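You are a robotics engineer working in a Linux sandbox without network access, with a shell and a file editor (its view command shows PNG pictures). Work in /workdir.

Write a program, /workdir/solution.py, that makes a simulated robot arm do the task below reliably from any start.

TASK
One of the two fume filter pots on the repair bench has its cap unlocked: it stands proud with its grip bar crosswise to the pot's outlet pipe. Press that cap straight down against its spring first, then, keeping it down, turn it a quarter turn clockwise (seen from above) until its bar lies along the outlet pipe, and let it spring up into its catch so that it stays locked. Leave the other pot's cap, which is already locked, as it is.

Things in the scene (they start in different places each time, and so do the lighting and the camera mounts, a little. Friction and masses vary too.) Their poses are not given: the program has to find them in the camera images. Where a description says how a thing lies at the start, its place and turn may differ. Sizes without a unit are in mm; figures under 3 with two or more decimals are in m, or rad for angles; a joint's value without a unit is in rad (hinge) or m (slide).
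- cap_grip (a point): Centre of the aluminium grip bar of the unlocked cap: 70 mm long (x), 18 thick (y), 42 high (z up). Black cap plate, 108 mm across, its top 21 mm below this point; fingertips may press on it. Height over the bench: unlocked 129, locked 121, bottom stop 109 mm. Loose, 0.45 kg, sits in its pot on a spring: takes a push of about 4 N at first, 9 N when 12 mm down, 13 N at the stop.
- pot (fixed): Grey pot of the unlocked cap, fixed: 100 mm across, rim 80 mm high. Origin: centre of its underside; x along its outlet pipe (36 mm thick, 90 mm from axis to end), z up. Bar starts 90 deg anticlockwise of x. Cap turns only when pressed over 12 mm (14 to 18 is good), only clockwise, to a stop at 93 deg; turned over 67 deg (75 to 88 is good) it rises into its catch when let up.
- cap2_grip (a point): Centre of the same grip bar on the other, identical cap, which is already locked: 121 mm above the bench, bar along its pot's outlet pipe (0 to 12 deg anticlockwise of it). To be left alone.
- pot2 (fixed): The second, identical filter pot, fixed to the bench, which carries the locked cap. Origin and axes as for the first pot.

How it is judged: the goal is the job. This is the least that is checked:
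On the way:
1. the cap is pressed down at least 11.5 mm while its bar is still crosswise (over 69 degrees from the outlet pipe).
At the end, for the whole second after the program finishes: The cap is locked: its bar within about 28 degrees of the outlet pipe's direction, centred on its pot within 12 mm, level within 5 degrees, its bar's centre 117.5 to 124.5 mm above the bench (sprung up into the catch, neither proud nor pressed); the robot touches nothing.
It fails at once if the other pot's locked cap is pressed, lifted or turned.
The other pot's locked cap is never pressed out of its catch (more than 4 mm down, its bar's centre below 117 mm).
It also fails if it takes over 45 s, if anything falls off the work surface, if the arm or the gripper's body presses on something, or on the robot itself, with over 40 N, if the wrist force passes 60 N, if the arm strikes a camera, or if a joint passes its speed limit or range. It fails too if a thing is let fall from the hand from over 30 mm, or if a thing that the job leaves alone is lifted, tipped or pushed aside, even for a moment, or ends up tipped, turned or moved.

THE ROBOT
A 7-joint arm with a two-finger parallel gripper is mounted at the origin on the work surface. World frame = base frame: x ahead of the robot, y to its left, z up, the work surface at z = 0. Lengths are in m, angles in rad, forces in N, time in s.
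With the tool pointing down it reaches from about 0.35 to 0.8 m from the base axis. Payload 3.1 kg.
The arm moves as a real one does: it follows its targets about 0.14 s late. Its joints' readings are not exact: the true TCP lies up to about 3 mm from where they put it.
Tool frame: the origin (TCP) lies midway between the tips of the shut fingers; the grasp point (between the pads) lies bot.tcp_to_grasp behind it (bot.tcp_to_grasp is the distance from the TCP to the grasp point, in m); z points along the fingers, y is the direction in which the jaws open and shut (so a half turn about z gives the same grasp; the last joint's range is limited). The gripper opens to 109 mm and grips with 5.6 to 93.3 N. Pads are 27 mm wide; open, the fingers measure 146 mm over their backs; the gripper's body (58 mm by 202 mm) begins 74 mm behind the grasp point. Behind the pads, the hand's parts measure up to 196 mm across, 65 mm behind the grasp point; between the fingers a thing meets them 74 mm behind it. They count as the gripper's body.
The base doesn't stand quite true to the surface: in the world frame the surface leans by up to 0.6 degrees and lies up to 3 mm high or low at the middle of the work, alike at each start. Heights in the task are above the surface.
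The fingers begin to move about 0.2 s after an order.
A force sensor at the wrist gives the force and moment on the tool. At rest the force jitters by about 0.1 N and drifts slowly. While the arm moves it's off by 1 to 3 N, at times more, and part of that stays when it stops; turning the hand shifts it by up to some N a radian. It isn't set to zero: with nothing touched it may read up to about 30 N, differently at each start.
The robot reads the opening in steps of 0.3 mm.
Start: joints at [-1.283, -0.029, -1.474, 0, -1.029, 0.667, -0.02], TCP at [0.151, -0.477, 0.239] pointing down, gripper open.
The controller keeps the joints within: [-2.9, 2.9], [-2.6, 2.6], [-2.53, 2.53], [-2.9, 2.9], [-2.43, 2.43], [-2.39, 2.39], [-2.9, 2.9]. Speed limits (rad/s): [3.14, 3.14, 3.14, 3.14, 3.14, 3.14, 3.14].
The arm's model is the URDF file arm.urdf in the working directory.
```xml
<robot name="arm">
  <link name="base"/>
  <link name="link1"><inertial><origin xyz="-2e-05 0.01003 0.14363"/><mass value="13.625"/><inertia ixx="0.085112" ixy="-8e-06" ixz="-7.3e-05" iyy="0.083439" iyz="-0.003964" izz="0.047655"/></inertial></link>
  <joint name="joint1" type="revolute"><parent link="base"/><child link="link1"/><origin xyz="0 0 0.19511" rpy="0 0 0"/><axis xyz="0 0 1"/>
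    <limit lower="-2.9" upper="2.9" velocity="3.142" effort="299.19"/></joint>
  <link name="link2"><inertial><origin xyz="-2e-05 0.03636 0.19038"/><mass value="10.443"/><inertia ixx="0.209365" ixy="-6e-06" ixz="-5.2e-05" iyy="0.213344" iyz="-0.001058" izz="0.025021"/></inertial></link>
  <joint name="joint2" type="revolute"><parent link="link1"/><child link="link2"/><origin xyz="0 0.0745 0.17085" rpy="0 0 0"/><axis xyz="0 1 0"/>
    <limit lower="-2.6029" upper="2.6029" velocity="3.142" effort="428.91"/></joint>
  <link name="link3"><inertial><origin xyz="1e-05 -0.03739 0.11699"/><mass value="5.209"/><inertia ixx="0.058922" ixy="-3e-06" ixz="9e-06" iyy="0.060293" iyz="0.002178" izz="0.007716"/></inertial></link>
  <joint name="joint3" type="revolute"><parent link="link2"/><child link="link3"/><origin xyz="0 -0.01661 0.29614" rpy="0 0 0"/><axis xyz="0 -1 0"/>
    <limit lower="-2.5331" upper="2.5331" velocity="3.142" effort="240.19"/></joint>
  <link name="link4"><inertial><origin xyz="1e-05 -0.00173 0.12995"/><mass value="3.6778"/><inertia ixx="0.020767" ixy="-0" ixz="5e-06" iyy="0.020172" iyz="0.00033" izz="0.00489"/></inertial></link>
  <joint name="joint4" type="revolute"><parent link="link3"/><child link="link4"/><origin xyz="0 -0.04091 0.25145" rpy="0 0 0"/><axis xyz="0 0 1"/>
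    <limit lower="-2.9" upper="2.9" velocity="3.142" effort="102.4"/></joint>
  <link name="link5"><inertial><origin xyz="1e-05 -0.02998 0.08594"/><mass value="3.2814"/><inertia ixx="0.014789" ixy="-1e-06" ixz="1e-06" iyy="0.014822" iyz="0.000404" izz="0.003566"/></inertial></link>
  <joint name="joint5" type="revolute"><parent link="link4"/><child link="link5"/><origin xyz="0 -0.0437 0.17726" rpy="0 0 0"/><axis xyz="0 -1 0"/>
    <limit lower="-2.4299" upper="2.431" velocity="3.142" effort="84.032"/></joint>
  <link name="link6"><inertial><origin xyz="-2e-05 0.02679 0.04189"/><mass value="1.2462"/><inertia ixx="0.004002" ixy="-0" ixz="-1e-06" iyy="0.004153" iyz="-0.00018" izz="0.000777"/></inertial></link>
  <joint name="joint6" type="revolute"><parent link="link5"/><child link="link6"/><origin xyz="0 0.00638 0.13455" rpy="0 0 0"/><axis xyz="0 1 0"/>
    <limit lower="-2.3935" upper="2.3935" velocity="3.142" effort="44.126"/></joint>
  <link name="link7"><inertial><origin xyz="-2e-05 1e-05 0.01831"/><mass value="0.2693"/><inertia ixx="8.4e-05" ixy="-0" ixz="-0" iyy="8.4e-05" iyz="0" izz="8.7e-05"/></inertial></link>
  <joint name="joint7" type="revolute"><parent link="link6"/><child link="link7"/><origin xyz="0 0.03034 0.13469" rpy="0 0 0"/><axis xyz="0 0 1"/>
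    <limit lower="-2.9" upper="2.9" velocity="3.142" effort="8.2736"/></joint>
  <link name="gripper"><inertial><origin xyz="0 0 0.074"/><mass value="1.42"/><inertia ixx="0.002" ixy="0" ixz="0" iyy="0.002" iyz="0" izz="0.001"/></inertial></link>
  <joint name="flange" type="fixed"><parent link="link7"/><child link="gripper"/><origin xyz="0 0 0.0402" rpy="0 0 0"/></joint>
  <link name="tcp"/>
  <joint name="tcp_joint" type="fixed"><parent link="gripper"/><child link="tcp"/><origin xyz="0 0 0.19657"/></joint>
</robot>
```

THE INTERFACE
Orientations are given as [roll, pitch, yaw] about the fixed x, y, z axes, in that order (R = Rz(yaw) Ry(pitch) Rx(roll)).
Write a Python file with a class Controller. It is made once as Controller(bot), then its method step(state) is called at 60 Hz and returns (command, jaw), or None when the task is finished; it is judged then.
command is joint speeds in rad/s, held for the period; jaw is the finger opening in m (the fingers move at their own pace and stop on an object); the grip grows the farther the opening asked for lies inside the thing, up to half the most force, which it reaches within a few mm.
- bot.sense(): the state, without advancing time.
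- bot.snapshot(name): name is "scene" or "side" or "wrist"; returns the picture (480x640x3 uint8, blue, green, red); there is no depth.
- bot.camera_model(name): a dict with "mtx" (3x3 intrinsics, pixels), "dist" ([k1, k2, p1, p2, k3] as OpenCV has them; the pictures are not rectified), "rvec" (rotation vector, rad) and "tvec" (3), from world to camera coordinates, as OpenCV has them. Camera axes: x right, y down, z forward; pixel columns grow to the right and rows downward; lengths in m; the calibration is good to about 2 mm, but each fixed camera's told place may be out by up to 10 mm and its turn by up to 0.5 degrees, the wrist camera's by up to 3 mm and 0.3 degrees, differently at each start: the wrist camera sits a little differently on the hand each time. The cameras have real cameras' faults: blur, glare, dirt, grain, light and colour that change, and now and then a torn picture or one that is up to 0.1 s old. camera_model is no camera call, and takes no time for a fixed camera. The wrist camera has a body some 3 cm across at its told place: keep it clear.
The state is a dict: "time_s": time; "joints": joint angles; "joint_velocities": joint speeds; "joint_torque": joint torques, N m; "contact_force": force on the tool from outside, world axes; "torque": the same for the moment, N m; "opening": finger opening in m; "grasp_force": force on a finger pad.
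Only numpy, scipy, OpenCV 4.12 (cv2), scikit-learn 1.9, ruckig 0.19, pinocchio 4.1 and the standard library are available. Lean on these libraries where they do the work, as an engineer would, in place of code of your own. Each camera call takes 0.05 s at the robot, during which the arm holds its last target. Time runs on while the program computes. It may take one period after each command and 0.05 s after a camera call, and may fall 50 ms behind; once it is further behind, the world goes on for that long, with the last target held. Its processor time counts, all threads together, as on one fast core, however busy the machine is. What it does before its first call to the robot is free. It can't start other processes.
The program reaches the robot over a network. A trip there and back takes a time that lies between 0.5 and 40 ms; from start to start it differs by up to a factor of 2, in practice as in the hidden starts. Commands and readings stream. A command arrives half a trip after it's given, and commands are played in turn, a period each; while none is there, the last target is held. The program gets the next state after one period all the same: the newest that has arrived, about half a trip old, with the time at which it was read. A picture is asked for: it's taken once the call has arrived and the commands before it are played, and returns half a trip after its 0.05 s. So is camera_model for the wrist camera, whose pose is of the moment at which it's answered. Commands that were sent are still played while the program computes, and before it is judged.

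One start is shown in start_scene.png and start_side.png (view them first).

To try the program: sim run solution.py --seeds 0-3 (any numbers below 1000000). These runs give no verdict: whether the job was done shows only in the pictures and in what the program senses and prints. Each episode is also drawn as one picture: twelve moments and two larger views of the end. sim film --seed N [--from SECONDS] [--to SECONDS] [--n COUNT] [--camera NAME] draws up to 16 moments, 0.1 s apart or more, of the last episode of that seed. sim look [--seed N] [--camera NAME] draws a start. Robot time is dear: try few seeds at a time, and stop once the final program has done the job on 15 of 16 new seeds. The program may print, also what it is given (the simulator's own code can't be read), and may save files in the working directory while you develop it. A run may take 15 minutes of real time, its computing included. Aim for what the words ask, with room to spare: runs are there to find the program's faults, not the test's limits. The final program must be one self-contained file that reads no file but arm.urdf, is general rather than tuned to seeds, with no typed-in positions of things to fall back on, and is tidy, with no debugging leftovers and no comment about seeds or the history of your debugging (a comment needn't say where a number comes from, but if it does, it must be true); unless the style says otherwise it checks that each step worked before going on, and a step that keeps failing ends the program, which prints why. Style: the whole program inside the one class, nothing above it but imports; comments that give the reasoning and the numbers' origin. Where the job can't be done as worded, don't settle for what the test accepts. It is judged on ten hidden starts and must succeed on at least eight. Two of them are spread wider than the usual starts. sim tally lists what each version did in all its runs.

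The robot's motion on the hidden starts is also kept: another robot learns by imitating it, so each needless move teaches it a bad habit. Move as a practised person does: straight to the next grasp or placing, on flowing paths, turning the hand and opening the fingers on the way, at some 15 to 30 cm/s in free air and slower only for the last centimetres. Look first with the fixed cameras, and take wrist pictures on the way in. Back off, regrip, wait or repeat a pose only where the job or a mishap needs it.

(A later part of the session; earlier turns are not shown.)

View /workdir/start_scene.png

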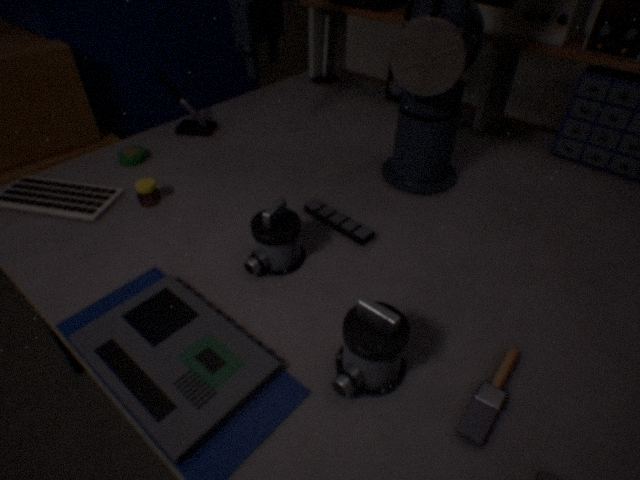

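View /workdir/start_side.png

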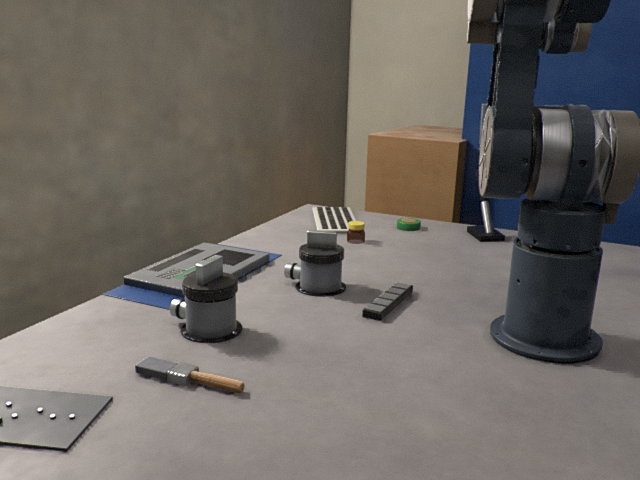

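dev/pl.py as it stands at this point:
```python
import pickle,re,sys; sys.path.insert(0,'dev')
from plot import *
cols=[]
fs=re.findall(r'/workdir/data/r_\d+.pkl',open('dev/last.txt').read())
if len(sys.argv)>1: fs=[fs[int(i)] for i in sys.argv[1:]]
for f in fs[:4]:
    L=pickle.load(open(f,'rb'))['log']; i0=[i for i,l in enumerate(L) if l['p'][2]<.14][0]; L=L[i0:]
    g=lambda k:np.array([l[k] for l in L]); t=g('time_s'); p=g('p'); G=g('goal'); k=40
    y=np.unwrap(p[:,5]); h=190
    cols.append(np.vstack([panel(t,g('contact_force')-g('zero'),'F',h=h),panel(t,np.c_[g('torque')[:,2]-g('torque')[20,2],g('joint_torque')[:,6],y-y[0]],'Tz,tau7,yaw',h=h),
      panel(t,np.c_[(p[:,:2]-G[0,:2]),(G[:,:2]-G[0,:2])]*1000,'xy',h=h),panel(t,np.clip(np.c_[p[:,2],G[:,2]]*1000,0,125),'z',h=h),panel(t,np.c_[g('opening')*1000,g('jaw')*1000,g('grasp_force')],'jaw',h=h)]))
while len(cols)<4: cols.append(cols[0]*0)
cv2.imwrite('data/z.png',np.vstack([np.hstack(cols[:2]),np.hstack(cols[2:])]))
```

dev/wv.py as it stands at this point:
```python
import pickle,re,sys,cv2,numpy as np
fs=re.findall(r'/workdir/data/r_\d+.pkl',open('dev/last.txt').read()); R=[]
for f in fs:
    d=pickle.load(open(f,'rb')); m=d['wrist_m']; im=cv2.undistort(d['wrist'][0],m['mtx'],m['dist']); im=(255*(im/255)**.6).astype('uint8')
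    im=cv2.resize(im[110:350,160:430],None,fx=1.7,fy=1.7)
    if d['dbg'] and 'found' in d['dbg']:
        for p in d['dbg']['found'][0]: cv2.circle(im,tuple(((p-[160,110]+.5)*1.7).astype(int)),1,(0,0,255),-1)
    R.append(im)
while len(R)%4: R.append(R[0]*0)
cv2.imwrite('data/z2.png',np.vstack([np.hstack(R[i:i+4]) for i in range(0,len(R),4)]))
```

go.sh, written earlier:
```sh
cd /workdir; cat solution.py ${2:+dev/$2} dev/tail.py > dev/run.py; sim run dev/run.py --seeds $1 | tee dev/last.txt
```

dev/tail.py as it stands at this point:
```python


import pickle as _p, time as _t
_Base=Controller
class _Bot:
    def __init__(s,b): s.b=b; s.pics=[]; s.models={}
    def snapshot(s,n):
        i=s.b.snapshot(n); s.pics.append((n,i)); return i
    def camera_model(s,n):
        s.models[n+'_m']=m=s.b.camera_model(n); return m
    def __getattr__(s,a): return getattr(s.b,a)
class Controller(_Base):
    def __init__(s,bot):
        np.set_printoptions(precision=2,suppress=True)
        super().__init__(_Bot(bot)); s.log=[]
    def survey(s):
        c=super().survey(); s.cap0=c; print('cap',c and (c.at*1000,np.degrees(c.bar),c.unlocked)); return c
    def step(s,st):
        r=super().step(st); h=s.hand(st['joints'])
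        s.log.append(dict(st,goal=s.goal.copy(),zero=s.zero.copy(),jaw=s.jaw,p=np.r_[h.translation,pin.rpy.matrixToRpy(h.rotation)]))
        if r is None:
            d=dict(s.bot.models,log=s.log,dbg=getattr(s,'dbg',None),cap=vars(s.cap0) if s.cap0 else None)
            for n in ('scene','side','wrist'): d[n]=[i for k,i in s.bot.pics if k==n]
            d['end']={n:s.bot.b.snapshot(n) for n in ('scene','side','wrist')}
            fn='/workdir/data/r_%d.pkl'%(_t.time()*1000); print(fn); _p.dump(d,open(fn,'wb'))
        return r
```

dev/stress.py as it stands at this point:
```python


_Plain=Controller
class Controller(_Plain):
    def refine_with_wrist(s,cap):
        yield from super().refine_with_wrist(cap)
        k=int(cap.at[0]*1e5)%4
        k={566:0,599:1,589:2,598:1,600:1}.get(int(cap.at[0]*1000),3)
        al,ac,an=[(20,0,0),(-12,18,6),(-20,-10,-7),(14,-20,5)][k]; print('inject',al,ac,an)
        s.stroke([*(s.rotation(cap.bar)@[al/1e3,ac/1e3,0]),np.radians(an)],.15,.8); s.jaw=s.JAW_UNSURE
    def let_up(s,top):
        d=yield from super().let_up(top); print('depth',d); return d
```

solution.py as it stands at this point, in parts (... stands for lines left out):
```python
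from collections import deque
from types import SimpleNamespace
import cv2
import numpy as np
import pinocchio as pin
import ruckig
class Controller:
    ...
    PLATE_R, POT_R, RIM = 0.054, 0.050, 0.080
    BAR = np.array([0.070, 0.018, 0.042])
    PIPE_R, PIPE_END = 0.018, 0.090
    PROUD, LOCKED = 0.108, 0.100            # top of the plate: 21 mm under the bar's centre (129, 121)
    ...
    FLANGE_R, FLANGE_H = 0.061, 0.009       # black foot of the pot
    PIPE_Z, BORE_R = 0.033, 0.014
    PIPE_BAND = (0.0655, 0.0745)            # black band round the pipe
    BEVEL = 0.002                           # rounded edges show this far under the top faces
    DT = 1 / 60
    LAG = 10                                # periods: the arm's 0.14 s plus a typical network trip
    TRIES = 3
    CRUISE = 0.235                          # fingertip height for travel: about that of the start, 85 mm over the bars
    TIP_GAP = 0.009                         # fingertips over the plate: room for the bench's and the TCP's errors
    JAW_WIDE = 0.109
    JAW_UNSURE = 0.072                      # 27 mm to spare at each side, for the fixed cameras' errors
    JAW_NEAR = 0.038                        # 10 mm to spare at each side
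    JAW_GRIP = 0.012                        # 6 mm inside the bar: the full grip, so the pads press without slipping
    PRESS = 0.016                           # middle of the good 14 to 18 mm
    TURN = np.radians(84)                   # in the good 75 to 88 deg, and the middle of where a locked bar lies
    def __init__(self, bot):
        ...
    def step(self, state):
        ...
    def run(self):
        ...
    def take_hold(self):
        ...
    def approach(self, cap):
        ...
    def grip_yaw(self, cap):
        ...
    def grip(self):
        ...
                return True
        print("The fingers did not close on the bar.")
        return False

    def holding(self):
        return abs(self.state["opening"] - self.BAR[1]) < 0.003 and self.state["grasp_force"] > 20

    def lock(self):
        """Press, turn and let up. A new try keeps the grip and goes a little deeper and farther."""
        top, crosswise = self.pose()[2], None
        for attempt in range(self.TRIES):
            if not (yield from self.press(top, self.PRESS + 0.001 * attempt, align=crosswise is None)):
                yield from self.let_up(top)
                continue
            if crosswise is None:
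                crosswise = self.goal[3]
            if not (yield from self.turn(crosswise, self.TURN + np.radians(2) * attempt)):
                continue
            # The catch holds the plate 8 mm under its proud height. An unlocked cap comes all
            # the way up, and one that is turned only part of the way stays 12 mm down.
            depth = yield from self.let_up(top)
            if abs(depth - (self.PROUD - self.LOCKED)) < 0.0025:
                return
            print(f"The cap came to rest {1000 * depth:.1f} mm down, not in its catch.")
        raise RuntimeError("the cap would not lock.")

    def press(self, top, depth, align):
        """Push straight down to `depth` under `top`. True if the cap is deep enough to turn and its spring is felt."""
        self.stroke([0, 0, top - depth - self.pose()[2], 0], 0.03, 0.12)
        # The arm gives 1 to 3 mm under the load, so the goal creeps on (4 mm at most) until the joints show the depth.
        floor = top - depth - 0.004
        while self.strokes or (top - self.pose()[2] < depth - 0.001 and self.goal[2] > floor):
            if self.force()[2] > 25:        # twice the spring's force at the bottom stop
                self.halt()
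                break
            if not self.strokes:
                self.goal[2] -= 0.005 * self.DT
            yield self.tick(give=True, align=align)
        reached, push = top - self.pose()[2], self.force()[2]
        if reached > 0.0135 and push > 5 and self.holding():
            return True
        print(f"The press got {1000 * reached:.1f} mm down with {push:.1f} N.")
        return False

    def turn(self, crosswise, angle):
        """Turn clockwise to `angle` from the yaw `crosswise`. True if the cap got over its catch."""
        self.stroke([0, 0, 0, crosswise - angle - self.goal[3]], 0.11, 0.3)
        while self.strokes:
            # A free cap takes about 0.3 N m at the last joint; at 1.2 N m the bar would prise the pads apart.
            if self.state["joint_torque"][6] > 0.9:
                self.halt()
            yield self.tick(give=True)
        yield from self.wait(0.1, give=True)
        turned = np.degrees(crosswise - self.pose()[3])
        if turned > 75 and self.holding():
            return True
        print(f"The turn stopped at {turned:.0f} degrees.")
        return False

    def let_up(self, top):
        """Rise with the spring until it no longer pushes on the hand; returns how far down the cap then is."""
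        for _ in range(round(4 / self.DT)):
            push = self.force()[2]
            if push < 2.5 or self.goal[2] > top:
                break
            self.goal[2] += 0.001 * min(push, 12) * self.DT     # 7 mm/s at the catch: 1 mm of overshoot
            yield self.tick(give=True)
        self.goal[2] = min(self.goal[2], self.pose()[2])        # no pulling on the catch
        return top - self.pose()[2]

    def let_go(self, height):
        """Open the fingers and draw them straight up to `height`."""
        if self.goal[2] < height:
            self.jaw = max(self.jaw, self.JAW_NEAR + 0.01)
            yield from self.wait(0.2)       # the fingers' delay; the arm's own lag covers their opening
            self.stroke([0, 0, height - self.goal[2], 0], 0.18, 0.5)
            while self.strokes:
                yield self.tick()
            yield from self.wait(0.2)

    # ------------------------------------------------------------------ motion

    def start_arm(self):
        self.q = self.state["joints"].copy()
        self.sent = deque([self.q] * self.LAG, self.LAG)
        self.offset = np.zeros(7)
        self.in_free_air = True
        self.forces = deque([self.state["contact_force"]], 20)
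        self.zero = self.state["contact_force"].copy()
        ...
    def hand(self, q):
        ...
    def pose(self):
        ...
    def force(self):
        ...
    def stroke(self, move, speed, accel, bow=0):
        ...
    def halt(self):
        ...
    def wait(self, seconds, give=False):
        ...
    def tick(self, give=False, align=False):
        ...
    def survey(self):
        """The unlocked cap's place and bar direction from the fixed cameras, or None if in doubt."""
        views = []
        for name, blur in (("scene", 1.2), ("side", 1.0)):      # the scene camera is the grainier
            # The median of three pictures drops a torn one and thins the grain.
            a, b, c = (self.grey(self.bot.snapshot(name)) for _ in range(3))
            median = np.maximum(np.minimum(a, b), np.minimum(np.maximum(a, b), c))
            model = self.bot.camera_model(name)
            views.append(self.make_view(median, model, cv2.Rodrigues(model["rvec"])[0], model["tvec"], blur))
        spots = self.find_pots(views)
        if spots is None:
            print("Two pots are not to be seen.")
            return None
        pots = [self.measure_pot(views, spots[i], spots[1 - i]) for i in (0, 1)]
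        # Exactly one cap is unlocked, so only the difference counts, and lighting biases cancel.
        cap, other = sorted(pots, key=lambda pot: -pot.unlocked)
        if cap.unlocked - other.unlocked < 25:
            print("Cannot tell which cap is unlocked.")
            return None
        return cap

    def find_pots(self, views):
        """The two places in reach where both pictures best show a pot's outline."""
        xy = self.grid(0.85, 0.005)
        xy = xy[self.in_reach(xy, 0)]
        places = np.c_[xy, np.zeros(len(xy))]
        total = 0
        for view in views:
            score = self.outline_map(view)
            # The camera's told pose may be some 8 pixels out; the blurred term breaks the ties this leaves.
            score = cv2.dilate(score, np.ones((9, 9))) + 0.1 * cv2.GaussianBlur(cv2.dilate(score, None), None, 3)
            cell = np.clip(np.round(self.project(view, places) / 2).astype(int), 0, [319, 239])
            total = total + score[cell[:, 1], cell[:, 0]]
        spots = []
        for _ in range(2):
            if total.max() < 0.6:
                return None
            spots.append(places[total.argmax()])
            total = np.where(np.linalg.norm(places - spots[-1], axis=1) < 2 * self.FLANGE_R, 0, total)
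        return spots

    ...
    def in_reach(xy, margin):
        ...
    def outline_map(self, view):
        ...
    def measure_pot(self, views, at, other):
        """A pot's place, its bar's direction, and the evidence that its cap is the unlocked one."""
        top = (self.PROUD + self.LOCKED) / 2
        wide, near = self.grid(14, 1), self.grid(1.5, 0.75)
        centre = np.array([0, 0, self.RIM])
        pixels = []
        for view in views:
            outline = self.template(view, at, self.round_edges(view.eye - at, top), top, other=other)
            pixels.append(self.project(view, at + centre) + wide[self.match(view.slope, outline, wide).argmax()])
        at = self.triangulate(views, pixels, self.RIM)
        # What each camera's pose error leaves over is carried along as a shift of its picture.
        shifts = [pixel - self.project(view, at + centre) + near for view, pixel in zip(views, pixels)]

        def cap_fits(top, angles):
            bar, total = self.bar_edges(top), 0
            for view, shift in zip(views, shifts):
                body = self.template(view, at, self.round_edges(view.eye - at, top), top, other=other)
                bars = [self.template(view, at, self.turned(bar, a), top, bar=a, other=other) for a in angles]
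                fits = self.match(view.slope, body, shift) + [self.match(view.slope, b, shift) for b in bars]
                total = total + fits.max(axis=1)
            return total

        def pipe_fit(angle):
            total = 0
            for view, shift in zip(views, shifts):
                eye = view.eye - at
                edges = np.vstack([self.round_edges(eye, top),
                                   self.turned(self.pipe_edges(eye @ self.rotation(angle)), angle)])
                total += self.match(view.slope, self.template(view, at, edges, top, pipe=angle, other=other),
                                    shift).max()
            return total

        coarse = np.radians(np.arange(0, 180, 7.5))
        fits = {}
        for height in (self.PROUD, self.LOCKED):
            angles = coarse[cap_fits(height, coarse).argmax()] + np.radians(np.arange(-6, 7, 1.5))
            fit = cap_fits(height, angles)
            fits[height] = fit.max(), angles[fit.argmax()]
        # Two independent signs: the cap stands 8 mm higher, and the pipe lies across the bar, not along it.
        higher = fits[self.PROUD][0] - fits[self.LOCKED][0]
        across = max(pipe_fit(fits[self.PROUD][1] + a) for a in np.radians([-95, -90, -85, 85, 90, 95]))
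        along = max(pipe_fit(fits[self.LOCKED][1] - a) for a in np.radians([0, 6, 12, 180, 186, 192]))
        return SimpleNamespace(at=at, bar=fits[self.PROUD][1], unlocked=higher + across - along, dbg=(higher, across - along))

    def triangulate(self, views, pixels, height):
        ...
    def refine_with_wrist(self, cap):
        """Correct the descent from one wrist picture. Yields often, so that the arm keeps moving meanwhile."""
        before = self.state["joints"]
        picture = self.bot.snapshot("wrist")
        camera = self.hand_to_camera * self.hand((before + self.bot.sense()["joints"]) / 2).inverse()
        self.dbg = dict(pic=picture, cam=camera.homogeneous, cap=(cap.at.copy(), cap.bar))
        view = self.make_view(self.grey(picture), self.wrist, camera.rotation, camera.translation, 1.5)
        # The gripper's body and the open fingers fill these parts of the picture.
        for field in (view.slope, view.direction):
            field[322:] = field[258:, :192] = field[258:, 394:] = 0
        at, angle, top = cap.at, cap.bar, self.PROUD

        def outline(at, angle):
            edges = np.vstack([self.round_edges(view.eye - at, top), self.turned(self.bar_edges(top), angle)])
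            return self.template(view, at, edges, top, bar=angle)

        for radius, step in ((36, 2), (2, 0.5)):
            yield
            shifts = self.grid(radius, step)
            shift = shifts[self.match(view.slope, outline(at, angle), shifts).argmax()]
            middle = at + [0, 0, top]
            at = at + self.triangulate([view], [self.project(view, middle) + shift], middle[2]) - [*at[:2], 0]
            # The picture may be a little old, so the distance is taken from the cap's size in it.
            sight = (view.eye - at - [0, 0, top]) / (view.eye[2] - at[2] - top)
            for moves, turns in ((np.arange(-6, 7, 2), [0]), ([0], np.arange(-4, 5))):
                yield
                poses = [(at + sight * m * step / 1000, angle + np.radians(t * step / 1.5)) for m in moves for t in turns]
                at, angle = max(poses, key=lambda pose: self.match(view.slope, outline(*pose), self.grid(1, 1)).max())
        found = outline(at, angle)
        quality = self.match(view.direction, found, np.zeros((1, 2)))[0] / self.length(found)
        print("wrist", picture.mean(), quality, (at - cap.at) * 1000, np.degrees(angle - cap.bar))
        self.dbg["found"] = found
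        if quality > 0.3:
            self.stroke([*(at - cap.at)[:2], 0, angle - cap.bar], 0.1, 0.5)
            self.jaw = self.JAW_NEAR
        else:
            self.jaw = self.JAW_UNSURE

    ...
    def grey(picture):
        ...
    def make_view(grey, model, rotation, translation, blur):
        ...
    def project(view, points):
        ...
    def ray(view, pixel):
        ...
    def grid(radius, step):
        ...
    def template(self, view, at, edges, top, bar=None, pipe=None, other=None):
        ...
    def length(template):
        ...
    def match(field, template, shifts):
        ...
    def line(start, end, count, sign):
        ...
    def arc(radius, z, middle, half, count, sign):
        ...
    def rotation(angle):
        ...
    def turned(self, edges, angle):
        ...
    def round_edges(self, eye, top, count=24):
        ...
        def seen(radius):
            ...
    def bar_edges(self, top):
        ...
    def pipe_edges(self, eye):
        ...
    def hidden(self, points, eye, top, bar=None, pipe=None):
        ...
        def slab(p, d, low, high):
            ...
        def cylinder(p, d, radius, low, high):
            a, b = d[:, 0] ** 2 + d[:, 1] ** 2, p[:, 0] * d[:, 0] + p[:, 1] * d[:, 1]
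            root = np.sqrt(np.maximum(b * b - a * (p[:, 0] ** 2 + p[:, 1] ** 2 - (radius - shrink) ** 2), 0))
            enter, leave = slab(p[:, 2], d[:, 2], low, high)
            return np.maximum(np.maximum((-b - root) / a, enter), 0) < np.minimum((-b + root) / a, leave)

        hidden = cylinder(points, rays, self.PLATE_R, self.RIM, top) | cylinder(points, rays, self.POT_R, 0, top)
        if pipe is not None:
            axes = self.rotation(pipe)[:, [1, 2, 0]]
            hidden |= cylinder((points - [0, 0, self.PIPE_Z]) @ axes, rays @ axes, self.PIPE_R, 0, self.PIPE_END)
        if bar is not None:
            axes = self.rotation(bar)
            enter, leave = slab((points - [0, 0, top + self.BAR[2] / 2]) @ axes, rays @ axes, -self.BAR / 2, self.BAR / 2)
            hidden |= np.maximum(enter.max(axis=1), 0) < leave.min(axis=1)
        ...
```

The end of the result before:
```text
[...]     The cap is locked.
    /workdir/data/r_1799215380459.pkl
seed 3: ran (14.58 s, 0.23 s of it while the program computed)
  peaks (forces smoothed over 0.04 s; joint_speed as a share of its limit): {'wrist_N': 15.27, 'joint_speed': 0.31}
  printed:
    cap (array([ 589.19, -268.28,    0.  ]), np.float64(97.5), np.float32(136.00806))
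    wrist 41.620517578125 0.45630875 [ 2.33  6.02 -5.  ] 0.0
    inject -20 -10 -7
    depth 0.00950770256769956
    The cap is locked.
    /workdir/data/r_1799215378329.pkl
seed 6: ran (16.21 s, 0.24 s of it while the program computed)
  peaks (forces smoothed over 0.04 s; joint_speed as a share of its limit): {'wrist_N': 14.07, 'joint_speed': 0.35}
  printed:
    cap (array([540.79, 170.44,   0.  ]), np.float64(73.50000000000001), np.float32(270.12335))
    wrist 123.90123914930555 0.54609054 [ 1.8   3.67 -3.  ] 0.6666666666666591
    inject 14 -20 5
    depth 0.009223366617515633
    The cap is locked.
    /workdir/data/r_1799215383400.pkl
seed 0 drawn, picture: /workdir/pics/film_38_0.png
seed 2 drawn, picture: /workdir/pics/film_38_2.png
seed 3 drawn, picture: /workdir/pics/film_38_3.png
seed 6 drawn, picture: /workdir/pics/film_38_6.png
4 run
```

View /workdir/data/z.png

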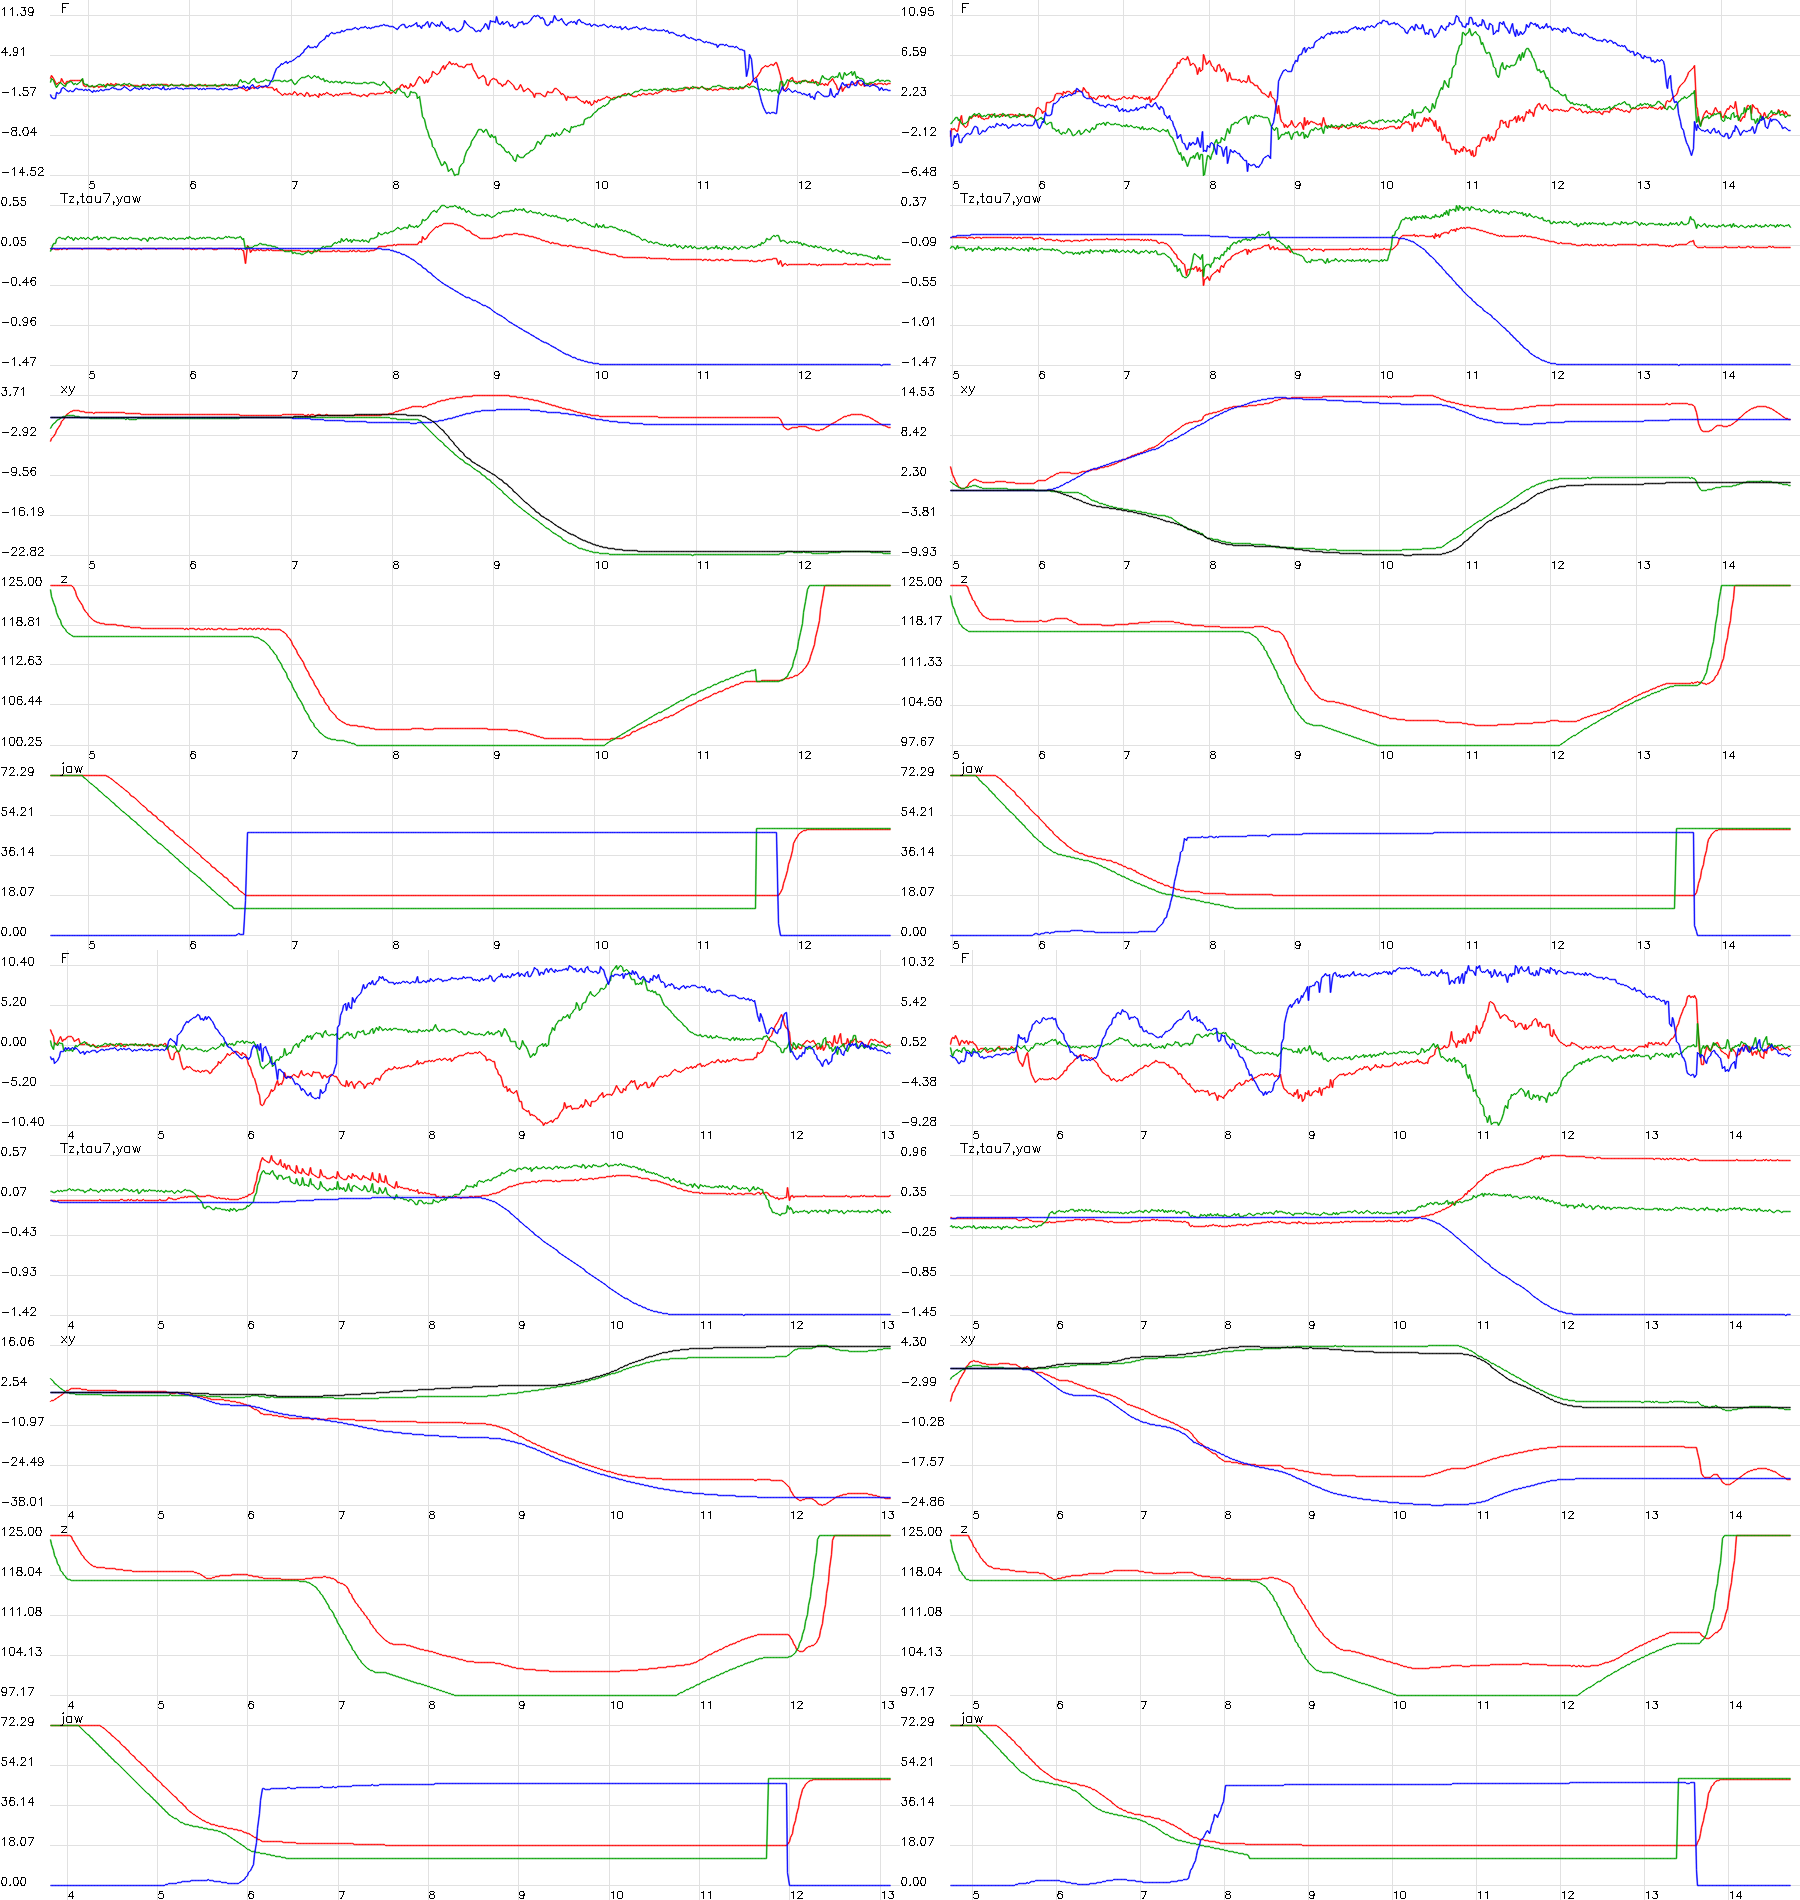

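```bash
cd /workdir; python - <<'E'
s=open('solution.py').read()
a=s.index("    def lock(self):"); b=s.index("    def let_go(")
s=s[:a]+'''    def lock(self):
        """Press, turn and let up. A new try keeps the grip and goes a little deeper and farther."""
        self.proud_z = self.pose()[2]       # the hand's height with the cap all the way up
        crosswise = None
        for attempt in range(self.TRIES):
            depth = self.PRESS + 0.001 * attempt
            if not (yield from self.press(depth, unturned=crosswise is None)):
                yield from self.let_up()
                continue
            if crosswise is None:
                crosswise = self.goal[3]
            if not (yield from self.turn(crosswise, self.TURN + np.radians(2) * attempt, depth)):
                continue
            yield from self.let_up()
            # The catch holds the plate 8 mm under its proud height. An unlocked cap comes all
            # the way up, and one that is turned only part of the way stays 12 mm down.
            if abs(self.depth() - (self.PROUD - self.LOCKED)) < 0.0025:
                return
            print(f"The cap came to rest {1000 * self.depth():.1f} mm down, not in its catch.")
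        raise RuntimeError("the cap would not lock.")

    def press(self, depth, unturned):
        """Push the cap straight down. True if it is deep enough to turn and its spring is felt."""
        self.stroke([0, 0, self.depth() - depth, 0], 0.03, 0.12)
        for _ in range(round(3 / self.DT)):
            push = self.force()[2]
            if push > 25:                   # twice the spring's force at the bottom stop
                self.halt()
                break
            # Gripping may raise the loose cap a little, so depth counts from half the spring's first 4 N.
            if unturned and push < 2 and self.depth() < 0.001:
                self.proud_z = self.pose()[2]
            if not self.strokes:
                if self.depth() > depth - 0.001:
                    break
                self.hold_depth(depth)
            yield self.tick(give=True, align=unturned)
        if self.depth() > 0.014 and self.force()[2] > 5 and self.holding():
            return True
        print(f"The press got {1000 * self.depth():.1f} mm down with {self.force()[2]:.1f} N.")
        return False

    def turn(self, crosswise, angle, depth):
        """Keeping the cap down, turn it clockwise to `angle` from the yaw `crosswise`. True if it is over its catch."""
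        self.stroke([0, 0, 0, crosswise - angle - self.goal[3]], 0.11, 0.3)
        while self.strokes:
            # A free cap takes about 0.3 N m at the last joint; at 1.2 N m the bar would prise the pads apart.
            if self.state["joint_torque"][6] > 0.9:
                self.halt()
            self.hold_depth(depth)
            yield self.tick(give=True)
        yield from self.wait(0.1, give=True)
        turned = np.degrees(crosswise - self.pose()[3])
        if turned > 75 and self.holding():
            return True
        print(f"The turn stopped at {turned:.0f} degrees.")
        return False

    def depth(self):
        return self.proud_z - self.pose()[2]

    def hold_depth(self, depth):
        """The arm gives some mm under load, so the goal creeps until the joints show the depth."""
        if self.force()[2] < 20:            # more than this is not the spring
            self.goal[2] += np.clip(2.5 * (self.depth() - depth), -0.008, 0.008) * self.DT

    def let_up(self):
        """Rise with the spring until it no longer pushes on the hand."""
        for _ in range(round(4 / self.DT)):
            push = self.force()[2]
            if push < 2.5 or self.depth() < 0:
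                break
            self.goal[2] += 0.0011 * min(push, 12) * self.DT    # about 8 mm/s at the catch: 1 mm of overshoot
            yield self.tick(give=True)
        self.goal[2] = min(self.goal[2], self.pose()[2])        # no pulling on the catch

'''+s[b:]
s=s.replace(", dbg=(higher, across - along)","")
s=s.replace('''        self.dbg = dict(pic=picture, cam=camera.homogeneous, cap=(cap.at.copy(), cap.bar))\n''','')
a=s.index('        print("wrist", picture'); b=s.index("        if quality > 0.3")
s=s[:a]+"        # A clear picture of the cap scores about 0.5, a black one under 0.1.\n"+s[b:]
s=s.replace('''            middle = at + [0, 0, top]
            at = at + self.triangulate([view], [self.project(view, middle) + shift], middle[2]) - [*at[:2], 0]
''','''            middle = at + [0, 0, top]
            at = self.triangulate([view], [self.project(view, middle) + shift], middle[2]) + [0, 0, at[2]]
''')
s=s.replace('''                poses = [(at + sight * m * step / 1000, angle + np.radians(t * step / 1.5)) for m in moves for t in turns]
''','''                poses = [(at + sight * m * step / 1000, angle + np.radians(t * step)) for m in moves for t in turns]
''')
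s=s.replace('''        for radius, step in ((36, 2), (2, 0.5)):
''','''        # Coarse, then fine. A step is in pixels for the place, mm for the distance and degrees for the bar.
        for radius, step in ((36, 2), (2, 0.5)):
''')
s=s.replace('''        if cap.unlocked - other.unlocked < 25:
''','''        if cap.unlocked - other.unlocked < 25:      # the gap is usually over 200
''').replace('''            if total.max() < 0.6:
''','''            if total.max() < 0.6:           # pots score about 0.8 to 1.4, clutter up to about 0.6
''')
s=s.replace('''            enter, leave = slab((points - [0, 0, top + self.BAR[2] / 2]) @ axes, rays @ axes, -self.BAR / 2, self.BAR / 2)
''','''            from_centre = points - [0, 0, top + self.BAR[2] / 2]
            enter, leave = slab(from_centre @ axes, rays @ axes, -self.BAR / 2, self.BAR / 2)
''')
open('solution.py','w').write(s)
s=open('dev/tail.py').read()
s=s.replace("    def step(s,st):","""    def refine_with_wrist(s,cap):
        g=super().refine_with_wrist(cap); L={}
        for _ in g:
            fr=g.gi_frame; L=dict(fr.f_locals); yield
        n=len(s.strokes); print('wrist mean %.1f'%s.bot.pics[-1][1].mean(),'q %.2f'%s.lastq,'used' if s.jaw==s.JAW_NEAR else 'REJECTED',s.strokes[-1].move*[1e3,1e3,1e3,57.3] if s.jaw==s.JAW_NEAR else '')
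        s.dbg={'found':s.lastt}
    def match(s,f,t,sh):
        r=_Base.match(f,t,sh)
        if len(sh)==1: s.lastq=r[0]/s.length(t); s.lastt=t
        return r
    def turn(s,c,a,d):
        d0=s.depth(); r=yield from super().turn(c,a,d); print('depth before/after turn %.1f %.1f turned %.1f'%(d0*1e3,s.depth()*1e3,np.degrees(c-s.pose()[3]))); return r
    def let_up(s):
        yield from super().let_up(); print('rest depth %.1f'%(s.depth()*1e3))
    def step(s,st):""")
open('dev/tail.py','w').write(s)
s=open('dev/stress.py').read(); open('dev/stress.py','w').write(s[:s.index("    def let_up")])
E
awk 'length>120' solution.py; bash dev/go.sh 2,3 stress.py | grep -v drawn;  python dev/pl.py; cp data/z.png data/zs.png; bash dev/go.sh 100-107 | grep -v -e drawn -e printed -e pkl; python dev/pl.py; python dev/wv.py
```

View /workdir/data/z.png

View /workdir/data/z2.png

```text
seed 2: ran (16.26 s, 0.26 s of it while the program computed)
  peaks (forces smoothed over 0.04 s; joint_speed as a share of its limit): {'wrist_N': 14.79, 'joint_speed': 0.36}
  printed:
    cap (array([599.5 , 205.91,   0.  ]), np.float64(43.5), np.float32(127.015564))
    inject -12 18 6
    wrist mean 100.3 q 0.55 REJECTED 
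    depth before/after turn 15.1 15.5 turned 83.7
    rest depth 8.8
    The cap is locked.
    /workdir/data/r_1799215445021.pkl
seed 3: ran (14.7 s, 0.23 s of it while the program computed)
  peaks (forces smoothed over 0.04 s; joint_speed as a share of its limit): {'wrist_N': 15.41, 'joint_speed': 0.33}
  printed:
    cap (array([ 589.19, -268.28,    0.  ]), np.float64(97.5), np.float32(136.00806))
    inject -20 -10 -7
    wrist mean 41.6 q 0.46 REJECTED 
    depth before/after turn 15.0 15.3 turned 84.0
    rest depth 9.0
    The cap is locked.
    /workdir/data/r_1799215441348.pkl
2 run
seed 100: ran (13.0 s, 0.24 s of it while the program computed)
  peaks (forces smoothed over 0.04 s; joint_speed as a share of its limit): {'wrist_N': 11.23, 'joint_speed': 0.35}
    cap (array([492.76, 206.75,   0.  ]), np.float64(43.5), np.float32(199.995))
    wrist mean 91.0 q 0.57 used [ 1.12 -2.46  0.   -1.  ]
    depth before/after turn 15.0 16.0 turned 83.7
    rest depth 8.2
    The cap is locked.
seed 101: ran (11.88 s, 0.2 s of it while the program computed)
  peaks (forces smoothed over 0.04 s; joint_speed as a share of its limit): {'wrist_N': 10.2, 'joint_speed': 0.35}
    cap (array([ 486.72, -142.17,    0.  ]), np.float64(100.50000000000001), np.float32(224.94583))
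    wrist mean 68.4 q 0.57 used [-1.18  7.85  0.   -5.  ]
    depth before/after turn 15.1 15.9 turned 83.7
    rest depth 8.1
    The cap is locked.
seed 102: ran (12.39 s, 0.23 s of it while the program computed)
  peaks (forces smoothed over 0.04 s; joint_speed as a share of its limit): {'wrist_N': 10.55, 'joint_speed': 0.35}
    cap (array([443.15,  89.61,   0.  ]), np.float64(72.0), np.float32(162.47614))
    wrist mean 6.8 q 0.53 used [ 3.95  5.92  0.   -1.5 ]
    depth before/after turn 15.0 16.0 turned 83.6
    rest depth 8.2
    The cap is locked.
seed 103: ran (12.26 s, 0.25 s of it while the program computed)
  peaks (forces smoothed over 0.04 s; joint_speed as a share of its limit): {'wrist_N': 11.79, 'joint_speed': 0.35}
    cap (array([ 632.55, -299.72,    0.  ]), np.float64(124.50000000000001), np.float32(181.4978))
    wrist mean 126.9 q 0.54 used [0.62 0.49 0.   2.  ]
    depth before/after turn 15.1 16.3 turned 83.5
    rest depth 8.1
    The cap is locked.
seed 104: ran (12.97 s, 0.28 s of it while the program computed)
  peaks (forces smoothed over 0.04 s; joint_speed as a share of its limit): {'wrist_N': 10.44, 'joint_speed': 0.35}
    cap (array([533.96, 186.04,   0.  ]), np.float64(52.50000000000001), np.float32(193.55664))
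    wrist mean 46.1 q 0.52 used [3.34 0.22 0.   0.5 ]
    depth before/after turn 15.0 16.3 turned 83.6
    rest depth 8.2
    The cap is locked.
seed 105: ran (13.52 s, 0.23 s of it while the program computed)
  peaks (forces smoothed over 0.04 s; joint_speed as a share of its limit): {'wrist_N': 10.53, 'joint_speed': 0.35}
    cap (array([557.34, 276.37,   0.  ]), np.float64(90.0), np.float32(213.30255))
    wrist mean 148.4 q 0.71 used [14.98  9.85  0.   -1.  ]
    depth before/after turn 15.0 16.1 turned 83.7
    rest depth 8.3
    The cap is locked.
seed 106: ran (12.25 s, 0.26 s of it while the program computed)
  peaks (forces smoothed over 0.04 s; joint_speed as a share of its limit): {'wrist_N': 11.46, 'joint_speed': 0.35}
    cap (array([ 574.62, -120.8 ,    0.  ]), np.float64(85.5), np.float32(122.558044))
    wrist mean 87.3 q 0.65 used [0.82 7.11 0.   3.  ]
    depth before/after turn 15.0 15.9 turned 83.6
    rest depth 8.1
    The cap is locked.
seed 107: ran (13.01 s, 0.3 s of it while the program computed)
  peaks (forces smoothed over 0.04 s; joint_speed as a share of its limit): {'wrist_N': 11.25, 'joint_speed': 0.35}
    cap (array([539.34, 205.89,   0.  ]), np.float64(114.0), np.float32(151.96008))
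    wrist mean 6.6 q 0.40 used [-8.42 -2.55  0.   -2.5 ]
    depth before/after turn 15.0 16.0 turned 83.6
    rest depth 8.1
    The cap is locked.
8 run
```

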